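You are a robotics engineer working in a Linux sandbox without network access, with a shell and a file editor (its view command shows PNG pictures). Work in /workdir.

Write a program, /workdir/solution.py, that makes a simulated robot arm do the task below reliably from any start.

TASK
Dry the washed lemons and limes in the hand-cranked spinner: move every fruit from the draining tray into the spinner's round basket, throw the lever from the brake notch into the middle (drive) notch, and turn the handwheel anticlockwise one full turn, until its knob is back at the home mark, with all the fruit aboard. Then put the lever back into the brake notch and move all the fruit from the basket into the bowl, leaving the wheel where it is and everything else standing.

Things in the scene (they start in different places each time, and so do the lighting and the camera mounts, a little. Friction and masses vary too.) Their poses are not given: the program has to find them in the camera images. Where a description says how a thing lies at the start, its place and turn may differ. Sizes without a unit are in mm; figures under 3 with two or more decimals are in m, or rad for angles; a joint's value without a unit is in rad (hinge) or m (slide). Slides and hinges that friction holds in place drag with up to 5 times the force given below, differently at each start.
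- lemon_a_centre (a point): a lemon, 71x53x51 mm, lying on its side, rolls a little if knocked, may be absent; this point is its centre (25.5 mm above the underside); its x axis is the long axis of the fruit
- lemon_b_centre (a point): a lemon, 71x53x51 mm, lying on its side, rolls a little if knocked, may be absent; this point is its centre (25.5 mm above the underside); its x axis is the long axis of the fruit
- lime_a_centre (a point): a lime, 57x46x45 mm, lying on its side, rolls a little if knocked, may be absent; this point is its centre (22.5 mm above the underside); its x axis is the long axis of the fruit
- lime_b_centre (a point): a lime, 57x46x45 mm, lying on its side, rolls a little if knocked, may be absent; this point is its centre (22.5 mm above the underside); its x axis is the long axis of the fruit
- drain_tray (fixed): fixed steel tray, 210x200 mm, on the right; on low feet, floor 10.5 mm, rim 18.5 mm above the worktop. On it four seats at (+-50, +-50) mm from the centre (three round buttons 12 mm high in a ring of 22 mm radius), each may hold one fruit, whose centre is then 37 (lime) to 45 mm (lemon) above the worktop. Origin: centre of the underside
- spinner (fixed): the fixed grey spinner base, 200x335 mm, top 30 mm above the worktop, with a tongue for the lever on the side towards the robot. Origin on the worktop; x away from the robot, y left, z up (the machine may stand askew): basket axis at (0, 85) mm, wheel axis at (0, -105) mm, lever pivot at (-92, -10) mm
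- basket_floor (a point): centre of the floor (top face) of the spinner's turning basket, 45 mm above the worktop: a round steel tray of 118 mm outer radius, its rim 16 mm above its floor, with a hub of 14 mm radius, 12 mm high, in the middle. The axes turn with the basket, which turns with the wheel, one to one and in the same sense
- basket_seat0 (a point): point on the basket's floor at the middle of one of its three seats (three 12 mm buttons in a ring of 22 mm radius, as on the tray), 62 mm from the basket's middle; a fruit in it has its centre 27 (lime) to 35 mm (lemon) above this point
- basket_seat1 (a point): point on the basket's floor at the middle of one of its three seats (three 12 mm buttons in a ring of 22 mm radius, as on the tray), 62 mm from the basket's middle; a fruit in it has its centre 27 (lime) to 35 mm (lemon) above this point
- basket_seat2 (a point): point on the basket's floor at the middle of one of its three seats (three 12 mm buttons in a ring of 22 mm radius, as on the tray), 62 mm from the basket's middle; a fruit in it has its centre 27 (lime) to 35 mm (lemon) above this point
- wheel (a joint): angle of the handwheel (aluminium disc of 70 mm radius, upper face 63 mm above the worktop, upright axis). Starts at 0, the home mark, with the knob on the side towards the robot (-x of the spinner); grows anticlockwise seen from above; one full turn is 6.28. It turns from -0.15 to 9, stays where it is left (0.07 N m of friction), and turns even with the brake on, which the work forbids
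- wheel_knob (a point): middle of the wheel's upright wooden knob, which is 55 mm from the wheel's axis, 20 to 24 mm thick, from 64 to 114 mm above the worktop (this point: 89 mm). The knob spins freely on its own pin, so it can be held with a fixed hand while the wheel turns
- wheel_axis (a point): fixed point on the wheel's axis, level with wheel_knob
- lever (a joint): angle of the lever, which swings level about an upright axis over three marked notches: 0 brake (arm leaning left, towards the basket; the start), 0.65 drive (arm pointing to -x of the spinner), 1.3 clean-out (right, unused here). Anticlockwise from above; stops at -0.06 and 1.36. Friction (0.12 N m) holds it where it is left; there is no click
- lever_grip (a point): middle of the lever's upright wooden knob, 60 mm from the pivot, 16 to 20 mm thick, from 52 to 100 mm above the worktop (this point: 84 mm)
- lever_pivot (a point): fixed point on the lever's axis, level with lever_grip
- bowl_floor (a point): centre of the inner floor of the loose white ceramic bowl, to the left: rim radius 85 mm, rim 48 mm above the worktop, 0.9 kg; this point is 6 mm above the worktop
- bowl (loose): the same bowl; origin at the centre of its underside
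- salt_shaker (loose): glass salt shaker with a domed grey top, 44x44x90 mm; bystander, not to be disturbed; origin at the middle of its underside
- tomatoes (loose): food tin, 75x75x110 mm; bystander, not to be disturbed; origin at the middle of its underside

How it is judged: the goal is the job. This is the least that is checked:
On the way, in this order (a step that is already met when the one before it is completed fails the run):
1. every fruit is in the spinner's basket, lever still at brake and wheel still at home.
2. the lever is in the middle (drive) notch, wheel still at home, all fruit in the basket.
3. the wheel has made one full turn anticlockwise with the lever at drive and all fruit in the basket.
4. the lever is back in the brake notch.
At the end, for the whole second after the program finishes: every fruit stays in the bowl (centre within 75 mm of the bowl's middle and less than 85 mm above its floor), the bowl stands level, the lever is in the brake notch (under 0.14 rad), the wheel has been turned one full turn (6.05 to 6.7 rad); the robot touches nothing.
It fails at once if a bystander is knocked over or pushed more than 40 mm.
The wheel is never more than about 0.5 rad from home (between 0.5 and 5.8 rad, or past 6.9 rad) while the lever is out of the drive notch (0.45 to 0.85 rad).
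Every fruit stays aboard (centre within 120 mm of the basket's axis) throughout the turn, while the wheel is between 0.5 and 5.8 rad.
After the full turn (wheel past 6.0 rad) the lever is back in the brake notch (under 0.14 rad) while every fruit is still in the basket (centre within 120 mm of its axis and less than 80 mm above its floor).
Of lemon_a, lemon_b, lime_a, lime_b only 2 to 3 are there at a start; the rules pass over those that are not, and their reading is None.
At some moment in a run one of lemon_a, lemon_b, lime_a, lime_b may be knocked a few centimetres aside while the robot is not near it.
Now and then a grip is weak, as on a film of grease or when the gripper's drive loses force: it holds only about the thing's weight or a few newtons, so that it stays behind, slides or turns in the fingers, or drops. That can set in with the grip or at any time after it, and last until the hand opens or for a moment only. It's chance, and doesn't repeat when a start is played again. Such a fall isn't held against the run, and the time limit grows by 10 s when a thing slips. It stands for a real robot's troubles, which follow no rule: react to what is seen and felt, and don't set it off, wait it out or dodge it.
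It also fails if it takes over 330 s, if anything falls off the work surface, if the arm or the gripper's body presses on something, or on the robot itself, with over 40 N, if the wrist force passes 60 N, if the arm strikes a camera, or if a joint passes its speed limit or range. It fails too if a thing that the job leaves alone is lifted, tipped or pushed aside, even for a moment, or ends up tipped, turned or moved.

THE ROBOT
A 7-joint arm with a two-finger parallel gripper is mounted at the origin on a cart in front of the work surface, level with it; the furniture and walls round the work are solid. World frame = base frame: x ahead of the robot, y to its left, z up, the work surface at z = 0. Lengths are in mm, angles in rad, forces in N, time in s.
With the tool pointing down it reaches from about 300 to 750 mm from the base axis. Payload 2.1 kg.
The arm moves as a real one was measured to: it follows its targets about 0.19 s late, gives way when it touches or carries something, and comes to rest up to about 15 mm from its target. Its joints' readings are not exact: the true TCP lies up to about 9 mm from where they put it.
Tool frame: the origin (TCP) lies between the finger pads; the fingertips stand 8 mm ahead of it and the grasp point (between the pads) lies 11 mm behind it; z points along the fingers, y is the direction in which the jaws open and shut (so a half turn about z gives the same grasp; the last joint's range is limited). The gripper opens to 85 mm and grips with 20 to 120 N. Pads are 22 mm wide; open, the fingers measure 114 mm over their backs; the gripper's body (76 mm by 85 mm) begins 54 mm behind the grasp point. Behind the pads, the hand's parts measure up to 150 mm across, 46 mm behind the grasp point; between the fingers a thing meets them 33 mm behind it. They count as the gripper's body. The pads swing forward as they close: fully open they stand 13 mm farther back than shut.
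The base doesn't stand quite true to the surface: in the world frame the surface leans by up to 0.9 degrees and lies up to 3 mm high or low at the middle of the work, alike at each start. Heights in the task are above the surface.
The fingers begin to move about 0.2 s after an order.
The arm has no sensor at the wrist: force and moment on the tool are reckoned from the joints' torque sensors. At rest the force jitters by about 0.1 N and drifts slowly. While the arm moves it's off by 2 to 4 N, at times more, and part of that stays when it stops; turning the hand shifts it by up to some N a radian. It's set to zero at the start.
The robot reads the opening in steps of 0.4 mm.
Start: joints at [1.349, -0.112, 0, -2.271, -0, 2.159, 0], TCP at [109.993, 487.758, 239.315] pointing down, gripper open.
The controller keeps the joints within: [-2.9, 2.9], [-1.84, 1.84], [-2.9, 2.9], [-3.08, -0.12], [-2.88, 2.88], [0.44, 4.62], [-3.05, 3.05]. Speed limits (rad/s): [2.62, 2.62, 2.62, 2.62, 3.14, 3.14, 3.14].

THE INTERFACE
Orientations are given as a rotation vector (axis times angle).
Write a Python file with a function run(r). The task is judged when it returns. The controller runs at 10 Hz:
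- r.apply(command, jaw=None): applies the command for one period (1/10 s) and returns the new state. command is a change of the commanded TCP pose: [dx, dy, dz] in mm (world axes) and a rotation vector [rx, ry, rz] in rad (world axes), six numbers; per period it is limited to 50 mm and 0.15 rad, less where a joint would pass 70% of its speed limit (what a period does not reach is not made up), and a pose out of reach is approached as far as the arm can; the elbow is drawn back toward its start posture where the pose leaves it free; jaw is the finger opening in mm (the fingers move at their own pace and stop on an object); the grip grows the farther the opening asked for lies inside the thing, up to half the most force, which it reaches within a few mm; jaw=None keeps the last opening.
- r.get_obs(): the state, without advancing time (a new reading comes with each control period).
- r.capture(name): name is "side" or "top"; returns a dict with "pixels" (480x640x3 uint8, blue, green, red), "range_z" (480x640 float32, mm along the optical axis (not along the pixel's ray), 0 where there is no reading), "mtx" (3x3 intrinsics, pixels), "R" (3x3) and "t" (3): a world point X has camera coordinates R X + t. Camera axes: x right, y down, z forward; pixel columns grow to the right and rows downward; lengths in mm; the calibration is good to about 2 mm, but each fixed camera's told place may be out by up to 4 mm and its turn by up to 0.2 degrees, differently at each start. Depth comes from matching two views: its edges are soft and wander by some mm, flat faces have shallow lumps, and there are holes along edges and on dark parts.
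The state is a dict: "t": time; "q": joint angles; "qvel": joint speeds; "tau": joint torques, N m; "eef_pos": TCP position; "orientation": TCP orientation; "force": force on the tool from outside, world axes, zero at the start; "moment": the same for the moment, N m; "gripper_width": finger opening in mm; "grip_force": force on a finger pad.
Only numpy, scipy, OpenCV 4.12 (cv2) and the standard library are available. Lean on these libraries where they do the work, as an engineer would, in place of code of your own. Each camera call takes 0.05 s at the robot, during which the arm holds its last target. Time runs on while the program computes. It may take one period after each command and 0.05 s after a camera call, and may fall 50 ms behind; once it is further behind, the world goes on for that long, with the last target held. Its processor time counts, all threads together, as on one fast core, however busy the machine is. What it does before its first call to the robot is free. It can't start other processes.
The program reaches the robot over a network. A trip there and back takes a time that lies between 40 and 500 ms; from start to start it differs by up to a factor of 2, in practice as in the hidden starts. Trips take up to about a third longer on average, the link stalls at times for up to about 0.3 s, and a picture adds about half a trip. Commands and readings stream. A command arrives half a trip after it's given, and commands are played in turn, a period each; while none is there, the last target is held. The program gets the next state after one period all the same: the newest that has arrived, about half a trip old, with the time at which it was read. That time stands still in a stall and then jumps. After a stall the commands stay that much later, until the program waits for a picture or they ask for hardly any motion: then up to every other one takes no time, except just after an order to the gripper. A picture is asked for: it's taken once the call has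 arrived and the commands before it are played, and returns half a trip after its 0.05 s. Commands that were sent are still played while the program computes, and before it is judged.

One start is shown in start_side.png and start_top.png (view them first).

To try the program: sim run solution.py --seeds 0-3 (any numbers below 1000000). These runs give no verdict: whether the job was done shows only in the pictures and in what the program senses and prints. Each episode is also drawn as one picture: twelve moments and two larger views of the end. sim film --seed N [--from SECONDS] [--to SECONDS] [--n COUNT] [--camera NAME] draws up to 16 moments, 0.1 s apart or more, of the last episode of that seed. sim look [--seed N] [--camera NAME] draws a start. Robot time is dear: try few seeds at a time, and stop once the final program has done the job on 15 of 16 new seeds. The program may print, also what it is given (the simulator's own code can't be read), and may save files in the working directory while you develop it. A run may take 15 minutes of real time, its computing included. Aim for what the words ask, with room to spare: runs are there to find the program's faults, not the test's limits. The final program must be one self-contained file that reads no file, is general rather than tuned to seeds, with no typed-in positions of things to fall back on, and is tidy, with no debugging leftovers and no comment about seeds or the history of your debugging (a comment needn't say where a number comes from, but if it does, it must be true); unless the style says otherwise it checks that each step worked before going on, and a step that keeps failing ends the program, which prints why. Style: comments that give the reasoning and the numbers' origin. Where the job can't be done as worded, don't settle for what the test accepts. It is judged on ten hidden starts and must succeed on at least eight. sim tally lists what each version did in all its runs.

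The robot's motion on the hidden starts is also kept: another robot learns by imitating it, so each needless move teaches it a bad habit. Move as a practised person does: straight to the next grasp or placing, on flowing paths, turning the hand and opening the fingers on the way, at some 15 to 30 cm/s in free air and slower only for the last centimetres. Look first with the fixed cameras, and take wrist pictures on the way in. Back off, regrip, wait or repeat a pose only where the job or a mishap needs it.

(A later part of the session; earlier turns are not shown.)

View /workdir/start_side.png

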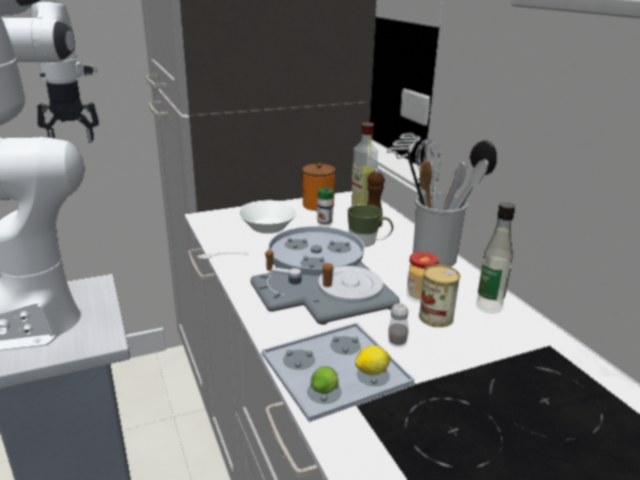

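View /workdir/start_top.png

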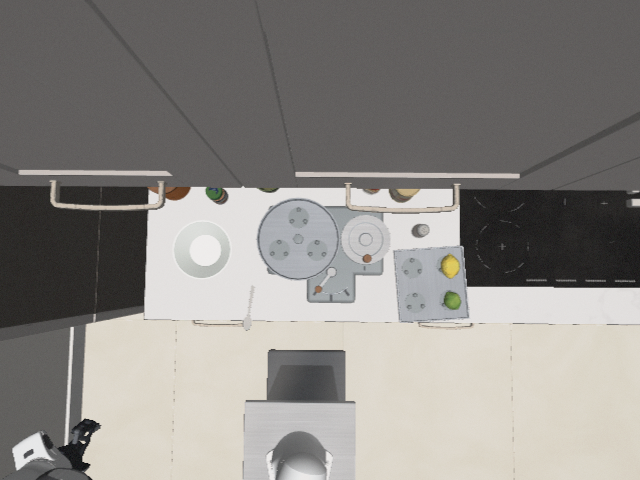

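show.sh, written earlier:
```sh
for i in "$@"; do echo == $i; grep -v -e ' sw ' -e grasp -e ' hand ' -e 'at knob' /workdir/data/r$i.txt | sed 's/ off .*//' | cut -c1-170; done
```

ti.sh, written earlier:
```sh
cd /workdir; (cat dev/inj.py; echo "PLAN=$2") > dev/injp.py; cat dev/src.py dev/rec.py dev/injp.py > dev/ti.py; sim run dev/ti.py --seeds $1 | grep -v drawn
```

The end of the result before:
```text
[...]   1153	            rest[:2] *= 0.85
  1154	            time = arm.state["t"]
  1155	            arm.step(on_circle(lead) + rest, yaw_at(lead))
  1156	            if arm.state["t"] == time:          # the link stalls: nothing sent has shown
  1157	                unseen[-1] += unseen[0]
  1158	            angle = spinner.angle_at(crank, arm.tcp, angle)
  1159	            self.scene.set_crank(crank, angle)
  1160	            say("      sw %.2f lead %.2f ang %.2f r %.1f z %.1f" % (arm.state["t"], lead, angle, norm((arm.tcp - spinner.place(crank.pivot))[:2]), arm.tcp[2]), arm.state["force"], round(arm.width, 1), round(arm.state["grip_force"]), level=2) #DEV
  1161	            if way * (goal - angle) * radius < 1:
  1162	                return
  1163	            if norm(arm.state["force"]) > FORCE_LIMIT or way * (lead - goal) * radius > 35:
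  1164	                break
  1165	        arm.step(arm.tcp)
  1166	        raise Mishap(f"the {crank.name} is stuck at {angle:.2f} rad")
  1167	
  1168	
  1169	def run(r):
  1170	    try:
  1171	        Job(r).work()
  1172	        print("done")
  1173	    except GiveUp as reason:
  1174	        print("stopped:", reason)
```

```bash
cd /workdir && cat -n dev/src.py | sed -n '300,382p;882,920p'
```

```bash
cd /workdir && cat dev/rp.py dev/ff.py dev/zoom.py dev/judge.py dev/rec.py dev/ti.sh dev/perc.py; sh dev/show.sh 13 | cut -c1-170
```

```text
   300	    """All fruit that either picture shows."""
   301	    found = []
   302	    for kind in (LEMON, LIME):
   303	        beside = [c for c, has_depth in fruit_blobs(side, kind) if has_depth]
   304	        for above, has_depth in fruit_blobs(top, kind) if top else ():
   305	            gaps = [off_ray(top.camera, above, c) for c in beside]
   306	            if gaps and min(gaps) < 28:
   307	                match = beside.pop(int(np.argmin(gaps)))
   308	                guess = top.camera.on_level(top.camera.project(above), match[2])
   309	                centre, axis, fits = fit_fruit(kind, guess, [(top, above), (side, match)])
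   310	                found.append(Fruit(kind, centre, axis, fits[0] > 0.6))
   311	                found[-1].dev = (fits, fit_fruit.res) #DEV
   312	            elif has_depth:
   313	                centre, axis, fits = fit_fruit(kind, above, [(top, above)])
   314	                if fits[0] > 0.45:
   315	                    found.append(Fruit(kind, centre, axis, fits[0] > 0.75))
   316	                    found[-1].dev = (fits, fit_fruit.res, 'top') #DEV
   317	        for guess in beside:
   318	            centre, axis, fits = fit_fruit(kind, guess, [(side, guess)])
   319	            if fits[0] > 0.45:
   320	                found.append(Fruit(kind, centre, axis))
   321	                found[-1].dev = (fits, fit_fruit.res, 'side') #DEV
   322	    return found
   323	
   324	
   325	def knob_heads(view, crank):
   326	    """Places where the ball-shaped head of this crank's knob may be, judged by one picture."""
   327	    camera, zoom = view.camera, 4
   328	    height, radius = crank.top - crank.thickness / 2, crank.thickness / 2
   329	    count, labels, stats, centres = cv2.connectedComponentsWithStats(view.coloured(WOOD_HUE))
   330	    heads = []
   331	    for label in np.flatnonzero((stats[:, 4] > 12) & (stats[:, 4] < 400)):
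   332	        rough = camera.on_level(centres[label], height)
   333	        if not in_work_area(rough):
   334	            continue
   335	        u, v, width, tall = stats[label, :4] + [-2, -2, 4, 4]
   336	        box = np.s_[max(v, 0):v + tall, max(u, 0):u + width]
   337	        near = ndimage.binary_dilation(labels[box] == label) & (view.hue[box] <= WOOD_HUE[1])
   338	        chroma = view.saturation[box] * view.value[box].astype(np.float32) * near
   339	        chroma = cv2.resize(chroma, None, fx=zoom, fy=zoom)
   340	        # From the side the stem is in shade, but the head's upper half is a crisp half disc
   341	        # in both cameras.  A half disc's centroid lies 4r/(3 pi) from its centre.
   342	        rows, columns = np.nonzero(chroma > chroma.max() / 2)
   343	        r = zoom * radius / camera.pixel_size(rough)
   344	        upper = rows < rows.min() + r
   345	        if 0.7 < upper.sum() / (np.pi * r * r / 2) < 1.35:
   346	            middle = np.array([columns[upper].mean(), rows[upper].mean() + 4 * r / (3 * np.pi)])
   347	            heads.append(camera.on_level((middle + 0.5) / zoom - 0.5 + [u, v], height))
   348	    return heads
   349	
   350	
   351	def find_bowl(points):
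   352	    """Middle of the bowl: where the top camera's height map looks most like its hollow cone."""
   353	    cell, reach = 3, 33
   354	    points = points[in_work_area(points)]
   355	    # The map runs past the work area, since the bowl may stand at its very edge.
   356	    corner = WORK_LOW[:2] - cell * reach
   357	    shape = ((WORK_HIGH - WORK_LOW)[:2] // cell + 2 * reach).astype(int)
   358	    heights = np.zeros(shape, np.float32)
   359	    np.maximum.at(heights, tuple(((points[:, :2] - corner) / cell).round().astype(int).T),
   360	                  points[:, 2].astype(np.float32))
   361	    heights = cv2.medianBlur(heights, 3)
   362	    r = cell * norm(np.mgrid[-reach:reach + 1, -reach:reach + 1].T)
   363	    cone = np.interp(r, [BOWL_FLAT, BOWL_RADIUS - 5, BOWL_RADIUS + 10], [BOWL_FLOOR, 40, 0])
   364	    match = cv2.matchTemplate(np.minimum(heights, BOWL_RIM), cone.astype(np.float32),
   365	                              cv2.TM_SQDIFF) / cone.size
   366	    least, _, (column, row), _ = cv2.minMaxLoc(match)
   367	    find_bowl.dev = least ** .5, np.sqrt(np.percentile(match, 3)) #DEV
   368	    if least > 14 ** 2:
   369	        raise GiveUp("the bowl is not to be seen")
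   370	    return at_height(corner + cell * (np.array([row, column]) + reach), 0)
   371	
   372	
   373	class Spinner:
   374	    """Where the machine stands, and how its two cranks are known to be set."""
   375	
   376	    def __init__(self, top):
   377	        self.origin, self.yaw = np.zeros(3), 0.0
   378	        self.angle = {WHEEL: 0.0, LEVER: BRAKE}
   379	        model = np.array([self.knob(WHEEL), self.knob(LEVER), self.basket])
   380	        span = norm(model[0, :2] - model[1, :2])
   381	        # Two wooden knobs the right way apart make a guess; the basket's rim must bear it out.
   382	        levers = knob_heads(top, LEVER)
   882	class Job:
   883	    def __init__(self, robot):
   884	        self.arm = Arm(robot)
   885	        self.scene = Scene(self.arm.capture("top")[0], self.arm.capture("side")[0])
   886	        self.spinner = self.scene.spinner
   887	        self.arm.wall = self.scene.wall
   888	        self.doing = None
   889	        self.upset = False              # a mishap has made what is known doubtful
   890	        self.dried = False              # the wheel has been turned and the brake is on again
   891	        self.failed = []                # grasps that did not get down
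   892	
   893	    def work(self):
   894	        tries = Counter()
   895	        while step := self.next_step():
   896	            self.doing, action = step
   897	            say(f"{self.arm.state['t']:.1f} {self.doing}", [round(a, 3) for a in self.spinner.angle.values()], [(f.kind.name, *f.centre.round().astype(int).tolist(), f.from_above) for f in self.scene.fruit]) #DEV
   898	            # A step is due once, or once for each fruit; slips and knocks may add a few tries.
   899	            tries[self.doing] += 1
   900	            if tries[self.doing] > 12:
   901	                raise GiveUp(f"the step '{self.doing}' keeps failing")
   902	            try:
   903	                action()
   904	            except Mishap as mishap:
   905	                print(f"{self.doing}: {mishap}")
   906	                self.upset = True
   907	
   908	    def next_step(self):
   909	        """The next thing to do, by what is known now; None when all is done."""
   910	        scene, angle = self.scene, self.spinner.angle
   911	        if self.upset or len(scene.fruit) < scene.count.total():
   912	            return "look again", self.step_back
   913	        if not self.dried and not all(map(scene.in_basket, scene.fruit)):
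   914	            return "load the basket", self.load
   915	        # The margins lie inside the notches and the task's 6.05 to 6.7 rad.  Once the brake is
   916	        # on, a nudge of the basket is worth mending only if it comes near those limits.
   917	        short, past = (0.2, 0.37) if self.dried else (0.13, 0.22)
   918	        if not TURN - short < angle[WHEEL] < TURN + past:
   919	            if abs(angle[LEVER] - DRIVE) > 0.14:
   920	                return "lever to drive", lambda: self.crank(LEVER, DRIVE)
```

```text
import pickle,sys
exec(open('/workdir/dev/src.py').read())
np.set_printoptions(precision=1, suppress=True, linewidth=250, legacy='1.25')
def say(*a,**k): print(*a)
def rec(i):
    log,n=pickle.load(open(f'/workdir/data/r{i}.pkl','rb'));caps=[]
    for k in range(n):
        nm,c,o,j=pickle.load(open(f'/workdir/data/r{i}/{k}.pkl','rb'));c['range_z']=c['range_z'].astype('f4')/10;caps.append((nm,c,o,j))
    return log,caps
from rp import *
log,caps=rec(int(sys.argv[1]));sc=Scene(caps[0][1],caps[1][1]);print('bowl',sc.bowl)
a,b=float(sys.argv[2]),float(sys.argv[3]);ims=[]
for k,(n,c,o,j) in enumerate(caps):
    if n!='side' or not a<o['t']<b:continue
    T=View(sc.top,caps[k-1][1]) if caps[k-1][0]=='top' else None;S=View(sc.side,c)
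    print(k,round(o['t'],1),o['eef_pos'])
    F=find_fruit(T,S)
    for f in F:print('    ',f.kind.name,f.centre,round(np.degrees(wrap(f.axis,np.pi))),f.from_above,f.dev,sc.is_clutter(f))
    row=[]
    for V,sh,sl in((T,caps[k-1][1],np.s_[170:340,130:480]),(S,c,np.s_[160:420,150:470])):
        im=cv2.resize(sh['pixels'],None,fx=3,fy=3,interpolation=cv2.INTER_CUBIC)
        if V:
          for f in F:
            for p in V.camera.project(ring(0,1,16)*f.kind.half@about_z(f.axis).T+f.centre): cv2.circle(im,tuple((p*3+1).round().astype(int)),1,(0,0,255),-1)
        im=im[sl[0].start*3:sl[0].stop*3,sl[1].start*3:sl[1].stop*3]*(V is not None)
        row.append(cv2.resize(im,(im.shape[1]*510//im.shape[0],510)))
    ims.append(np.hstack(row))
cv2.imwrite('data/b.png',np.vstack(ims[:4]))
from rp import *
# zoom on the hand in side pictures: record, capture indices
log,caps=rec(int(sys.argv[1]));sc=Scene(caps[0][1],caps[1][1]);a,b=map(float,sys.argv[2:4]);ims=[]
for k,(n,c,o,j) in enumerate(caps):
    if n!='side' or not a<o['t']<b:continue
    u=sc.side.project(o['eef_pos']);s=sc.side.pixel_size(o['eef_pos'])*2.2
    im=cv2.warpAffine(c['pixels'],np.array([[s,0,225-s*u[0]],[0,s,225-s*u[1]]]),(450,450),flags=cv2.INTER_CUBIC)
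    cv2.putText(im,'%.1f'%o['t'],(5,20),0,.7,(0,0,255),2);ims.append(im)
ims=ims[:12];ims+=[ims[0]*0]*(-len(ims)%4)
cv2.imwrite('data/b.png',np.vstack([np.hstack(ims[i:i+4]) for i in range(0,len(ims),4)]))
from rp import *
import glob,os
ims=[]
for i in map(int,sys.argv[1:]):
    log,caps=rec(i);sc=Scene(caps[0][1],caps[1][1]);sp=sc.spinner
    T,S=View(sc.top,caps[-2][1]),View(sc.side,caps[-1][1])
    F=[f for f in find_fruit(T,S) if not sc.is_clutter(f)]
    sp.angle[WHEEL]=TURN;sp.angle[LEVER]=.5
    for c in(WHEEL,LEVER):sc.update_crank(c,[T])
    q=np.array([o['q'] for c,j,o in log]);qv=np.array([o['qvel'] for c,j,o in log])
    txt=open(f'data/r{i}.txt').read().split('\n')
    print(i,'t %.0f'%log[-1][2]['t'],'N',sc.count.total(),'r,z',[(round(norm((f.centre-sc.bowl)[:2])),round(f.centre[2])) for f in F],'wheel %.2f lever %.2f'%(sp.angle[WHEEL],sp.angle[LEVER]),'q7 %.1f q3 %.1f'%(abs(q[:,6]).max(),abs(q[:,2]).max()),[l[3:] for l in txt if l.startswith('>>')])
    sl=np.s_[170:340,130:490];a,e=caps[0][1]['pixels'][sl],caps[-2][1]['pixels'][sl]
    s2=np.s_[130:400,160:540];d=cv2.absdiff(caps[1][1]['pixels'][s2],caps[-1][1]['pixels'][s2])
    im=np.hstack([cv2.resize(e,(572,270)),cv2.convertScaleAbs(d,alpha=3)]);cv2.putText(im,str(i),(5,25),0,.9,(0,0,255),2);ims.append(im)
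ims+=[ims[0]*0]*(len(ims)%2)
cv2.imwrite('data/j.png',np.vstack([np.hstack(ims[k:k+2]) for k in range(0,len(ims),2)]))


import pickle, os, traceback
np.set_printoptions(precision=1, suppress=True, linewidth=250, legacy='1.25')
LINES=[]
def say(*a, level=1):
    s=' '.join(map(str,a)); LINES.append(s)
_print=print
def print(*a):
    say('>>',*a); _print(*a)
class Rec:
    def __init__(s,r): s.r=r; s.log=[]; s.caps=[]; s.hook=None
    def get_obs(s): return s.r.get_obs()
    def capture(s,n):
        c=s.r.capture(n); s.caps.append((n,c,s.r.get_obs(),len(s.log))); return c
    def apply(s,c,jaw=None):
        if s.hook: c,jaw=s.hook(s,c,jaw)
        o=s.r.apply(c,jaw); s.log.append((np.array(c),jaw,o)); return o
_run=run
def run(r):
    rec=Rec(r); rec.hook=globals().get('HOOK')
    try: _run(rec)
    except Exception: print(traceback.format_exc())
    end=r.get_obs()['t']
    for n in ('top','side'): rec.capture(n)
    i=0
    while True:
        try: f=open(f'/workdir/data/r{i}.pkl','xb'); break
        except FileExistsError: i+=1
    pickle.dump((rec.log,len(rec.caps)),f); f.close()
    os.makedirs(f'/workdir/data/r{i}',exist_ok=True)
    for k,(n,c,o,j) in enumerate(rec.caps):
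        pickle.dump((n,dict(c,range_z=(c['range_z']*10).astype('u2')),o,j),open(f'/workdir/data/r{i}/{k}.pkl','wb'))
    open(f'/workdir/data/r{i}.txt','w').write('\n'.join(LINES)+'\n')
    _print('record',i,'end',round(end,1))
cd /workdir; (cat dev/inj.py; echo "PLAN=$2") > dev/injp.py; cat dev/src.py dev/rec.py dev/injp.py > dev/ti.py; sim run dev/ti.py --seeds $1 | grep -v drawn

def run(r):
    a,b=r.capture('top'),r.capture('side')
    try:
        sc=Scene(a,b);sp=sc.spinner
        T=View(sc.top,a);n=len([f for f in find_fruit(T,View(sc.side,b))])
        blobs=sum(len(fruit_blobs(T,k)) for k in(LEMON,LIME))
        c=sc.clutter;ghost=((c[:,0]<600)&(abs(c[:,1])<420)).sum()
        _print('P',sp.origin[:2].round(),round(np.degrees(sp.yaw)),'rim %.2f res %.1f'%(sp.dev[0],abs(sp.dev[2]).max()),'bowl',sc.bowl[:2],'%.1f'%find_bowl.dev[0],'kb',len(sc.knob_bias),'N',len(sc.fruit),n,blobs,'fit %.2f'%min(f.dev[0].min() for f in sc.fruit),'z',[round(f.centre[2]) for f in sc.fruit],'ghost',ghost,'cost',[round(plan_grasp(sc,f,[]).cost) for f in sc.fruit])
    except Exception:
        _print('P',traceback.format_exc());pickle.dump({'top0':a,'side0':b},open('/workdir/data/bad%d.pkl'%int(a['t'][0]*100),'wb'))
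== 13
0.4 load the basket [0.0, 0.0] [('lemon', 528, -414, 43, True), ('lime', 422, -412, 37, True), ('lime', 520, -312, 37, True)]
   travel 0.43 False [109.9 487.2 233. ] [ 422.3 -412.4   89.4] yaw 1.28 by -0.07 up 89 cruise 109 down 89 40
   look miss [ 1.8 -0.1 -7.3] v 2
   travel 5.89 True [ 422.7 -405.8   89.5] [ 422.3 -412.4   31.4] yaw 1.28 by 0.00 up 0 cruise 0 down 64 9
   look miss [ 1.5 -2.   1.8] v 12
   held [ 1.4 -0.5  0.7] 42.035999999999994 60.01213234034367
   travel 8.0 True [ 426.5 -419.2   30.3] [686.1  61.5  70.7] yaw 1.42 by 0.14 up 48 cruise 158 down 106 32
   put [-2.2  1.9  2.8] 42.035999999999994 [-2.5  2.7  7.4]
   look miss [-1.4  1.5  0.3] v 12
12.0 load the basket [-0.01, 0.001] [('lemon', 527, -414, 43, True), ('lime', 520, -312, 37, True), ('lime', 686, 61, 76, False)]
   travel 12.03 False [693.   62.1  70.7] [ 520.  -312.2   88.9] yaw 0.03 by -1.39 up 108 cruise 140 down 89 23
   travel 14.62 True [ 523.1 -314.1   88.9] [ 520.  -312.2   30.9] yaw 0.03 by 0.00 up 0 cruise 0 down 64 8
   look miss [-0.5  2.4 -0.9] v 4
   held [-0.4  0.8 -0.9] 42.408 60.029914285987616
   travel 16.23 True [ 523.2 -315.7   30.9] [585.9  22.5  69.1] yaw -0.68 by -0.71 up 49 cruise 158 down 104 25
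!! inject at grip 2 16.5333 [ 521.7 -320.2   35.7]
>> load the basket: it slipped out of the fingers
17.4 look again [-0.012, 0.013] [('lemon', 774, 74, -5, False), ('lime', 690, 62, 72, True)]
   travel 17.43 False [ 559.1 -138.3  158. ] [ 325.  -138.3  190. ] yaw -0.37 by 0.00 up 170 cruise 190 down 190 15
   look miss [ 4.5  2.9 -2. ] v 2
   look miss [5.1 0.9 0.1] v 0
20.4 load the basket [-0.012, 0.013] [('lemon', 528, -414, 43, True), ('lime', 689, 62, 73, True), ('lime', 487, -309, 32, True)]
   travel 20.38 False [ 327.6 -141.2  192.2] [ 527.5 -413.8   91.2] yaw -1.28 by -0.90 up 91 cruise 111 down 91 18
   travel 22.65 True [ 530.7 -416.2   91.2] [ 527.5 -413.8   33.2] yaw -1.28 by 0.00 up 0 cruise 0 down 66 8
   look miss [-1.2  3.1  0.5] v 9
   held [-2.7  2.8  0.5] 49.848 62.049945838575695
   travel 24.28 True [ 529.1 -416.5   33.2] [585.9  22.5  73. ] yaw -0.68 by 0.60 up 51 cruise 158 down 108 28
!! inject at grip 3 26.1833 [ 577.3 -130.3  155.9]
>> load the basket: it slipped out of the fingers
27.2 look again [-0.012, 0.014] [('lime', 690, 62, 70, True), ('lime', 487, -309, 32, True)]
   travel 27.27 False [591.7  22.7  72.9] [325.   22.7 190. ] yaw -0.68 by 0.00 up 91 cruise 190 down 190 17
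   look miss [ 5.8 -3.9 -2.6] v 0
   look miss [ 5.6 -5.4 -2.7] v 0
30.4 load the basket [-0.015, 0.013] [('lemon', 665, 4, 73, True), ('lime', 691, 62, 69, True), ('lime', 487, -309, 31, True)]
   travel 30.44 False [326.7  21.1 189.9] [ 487.2 -309.3   83.5] yaw -2.01 by -1.33 up 83 cruise 103 down 83 19
   travel 32.62 True [ 490.1 -311.1   83.5] [ 487.2 -309.3   25.5] yaw -2.01 by 0.00 up 0 cruise 0 down 58 8
   look miss [ 0.2 -0.3  2.3] v 24
   held [-0.6 -0.4  2.3] 45.01199999999999 61.15158101369161
   travel 34.38 True [ 489.4 -311.2   25.5] [585.7  22.6  72.3] yaw -0.68 by 1.33 up 43 cruise 158 down 111 25
   put [-3.3  1.5  3.6] 45.01199999999999 [-2.5 -2.2  0.3]
   look miss [-1.2  1.5 -0.6] v 5
37.7 lever to drive [-0.014, 0.001] [('lemon', 666, 5, 72, True), ('lime', 691, 62, 71, True), ('lime', 586, 23, 76, False)]
   travel 37.72 True [589.1  20.2  73.6] [478.1  32.7  85. ] yaw -0.79 by -0.11 up 108 cruise 137 down 117 16
   look miss [ 1.6 -1.2 -0.4] v 2
   closed [ 1.3 -1.3 -0.4] [-4.8 -2.3  3.8] 17.483999999999998
42.3 turn the wheel [-0.015, 0.639] [('lemon', 665, 4, 73, True), ('lime', 691, 62, 65, True), ('lime', 584, 22, 72, True)]
   travel 42.33 True [463.7  -1.2  85. ] [ 543.3 -108.6   99. ] yaw -0.14 by -0.05 up 104 cruise 151 down 131 16
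   look miss [-0.5 -0.9 -0.6] v 7
   closed [ 0.5 -0.8 -1.6] [-7.3 -2.2  4.2] 21.204
49.7 lever to brake [6.272, 0.639] [('lemon', 665, 4, 73, True), ('lime', 691, 62, 70, True), ('lime', 585, 22, 69, True)]
   travel 49.67 True [ 543.6 -108.8   97.8] [460.9  -0.8  85. ] yaw -0.15 by -0.01 up 118 cruise 140 down 117 16
   look miss [ 1.   0.6 -0.1] v 4
   closed [1.2 0.7 0.1] [-2.3 -5.4  3.8] 17.483999999999998
!! inject at grip 7 53.4417 [476.5  21.8  88.5]
54.1 fill the bowl [6.297, 0.01] [('lemon', 662, 5, 73, True), ('lime', 691, 64, 70, True), ('lime', 587, 21, 72, True)]
   travel 54.12 False [475.9  34.   85.2] [586.6  20.8 123.6] yaw -1.15 by -0.33 up 104 cruise 144 down 124 12
   travel 55.62 True [590.1  21.  123.6] [586.6  20.8  65.6] yaw -1.15 by 0.00 up 0 cruise 0 down 99 8
   look miss [2.2 1.3 0. ] v 17
   held [2.3 1.5 0. ] 45.01199999999999 60.945117159280926
   travel 57.25 True [590.1  21.2  65.6] [538.  301.2  25.5] yaw -1.05 by 0.10 up 89 cruise 111 down 70 22
   put [-3.4 -0.4  5.7] 45.01199999999999 [-5.9 -2.9  1.3]
   look miss [-2.1 -0.5  0.9] v 3
60.6 fill the bowl [6.295, 0.059] [('lemon', 661, 5, 73, True), ('lime', 691, 64, 68, True), ('lime', 538, 301, 32, False)]
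   travel 60.6 False [543.7 300.8  25.5] [691.3  64.3 124.2] yaw -1.28 by -0.23 up 64 cruise 144 down 124 18
   travel 62.66 True [695.4  64.7 124.2] [691.3  64.3  66.2] yaw -1.28 by 0.00 up 0 cruise 0 down 99 8
>> fill the bowl: a finger met something on the way down
63.6 look again [6.295, 0.046] [('lemon', 661, 5, 73, True), ('lime', 691, 64, 68, True), ('lime', 538, 301, 32, False)]
   travel 64.35 False [695.4  64.7  90.9] [325.   64.7 190. ] yaw -1.28 by 0.00 up 109 cruise 190 down 190 20
   look miss [ 5.  -1.6 -3.1] v 0
67.3 fill the bowl [6.295, 0.059] [('lemon', 662, 5, 73, True), ('lime', 691, 64, 69, True), ('lime', 538, 292, 39, True)]
   travel 67.33 False [327.1  64.9 190. ] [691.2  64.3 124.7] yaw -1.54 by -0.27 up 125 cruise 145 down 125 18
   travel 69.45 True [695.3  64.7 124.6] [691.2  64.3  66.7] yaw -1.54 by 0.00 up 0 cruise 0 down 100 8
>> fill the bowl: a finger met something on the way down
70.4 look again [6.295, 0.045] [('lemon', 662, 5, 73, True), ('lime', 691, 64, 69, True), ('lime', 538, 292, 39, True)]
   travel 71.13 False [695.3  64.7  90.5] [325.   64.7 190. ] yaw -1.54 by 0.00 up 109 cruise 190 down 190 20
   look miss [ 4.6 -2.4 -2.8] v 0
74.2 fill the bowl [6.296, 0.059] [('lemon', 662, 5, 73, True), ('lime', 691, 64, 68, True), ('lime', 539, 292, 39, True)]
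   travel 74.22 False [327.   65.  190.1] [691.3  64.3 124. ] yaw -1.81 by -0.26 up 124 cruise 144 down 124 18
   travel 76.28 True [695.4  64.7 124. ] [691.3  64.3  66. ] yaw -1.81 by 0.00 up 0 cruise 0 down 99 8
>> fill the bowl: a finger met something on the way down
77.2 look again [6.296, 0.045] [('lemon', 662, 5, 73, True), ('lime', 691, 64, 68, True), ('lime', 539, 292, 39, True)]
   travel 77.88 False [695.4  64.7  89.8] [325.   64.7 190. ] yaw -1.81 by 0.00 up 108 cruise 190 down 190 20
   look miss [ 4.5 -2.5 -2.9] v 0
80.8 fill the bowl [6.296, 0.059] [('lemon', 661, 5, 73, True), ('lime', 691, 64, 70, True), ('lime', 539, 292, 39, True)]
   travel 80.81 False [327.   65.1 190. ] [691.   64.1 122. ] yaw -2.06 by -0.26 up 122 cruise 142 down 122 18
   travel 83.05 True [695.1  64.5 122. ] [691.   64.1  64. ] yaw -2.06 by 0.00 up 0 cruise 0 down 97 8
   look miss [0.1 1.2 0.7] v 14
   held [0.1 1.2 0.7] 43.151999999999994 60.27869645073224
   travel 84.88 True [695.1  64.5  64. ] [526.  346.   26.2] yaw -1.57 by 0.49 up 124 cruise 146 down 84 27
   put [-0.9  0.1  4.9] 42.408 [-3.6 -2.5 -0.3]
   look miss [ 0.3 -0.4  0.6] v 6
88.9 fill the bowl [6.313, 0.061] [('lemon', 662, 5, 72, True), ('lime', 539, 291, 41, True), ('lime', 526, 346, 32, False)]
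   travel 88.88 False [531.2 349.1  25.7] [661.9   5.4 124.8] yaw 0.64 by 2.21 up 74 cruise 145 down 125 27
   travel 91.84 True [665.9   5.5 124.8] [661.9   5.4  66.8] yaw 0.64 by 0.00 up 0 cruise 0 down 100 8
   look miss [ 3.8 -3.5  2.6] v 32
   held [ 3.8 -3.5  2.6] 51.708 63.38245655402716
   travel 93.47 True [665.9   5.5  66.8] [489.6 301.   61.1] yaw 0.52 by -0.11 up 89 cruise 116 down 96 23
   put [1.6 1.1 5.5] 48.36 [-1.  -2.  -0.4]
   look miss [ 1.6  1.4 -2.8] v 2
96.6 check the result [6.319, 0.059] [('lime', 538, 291, 39, True), ('lime', 525, 342, 31, True), ('lemon', 490, 301, 64, False)]
   travel 96.59 False [494.5 303.7  61.3] [325. 250. 190.] yaw 0.52 by 0.00 up 99 cruise 190 down 190 15
   look miss [ 5.7 -0.9 -2.4] v 1
>> done
```

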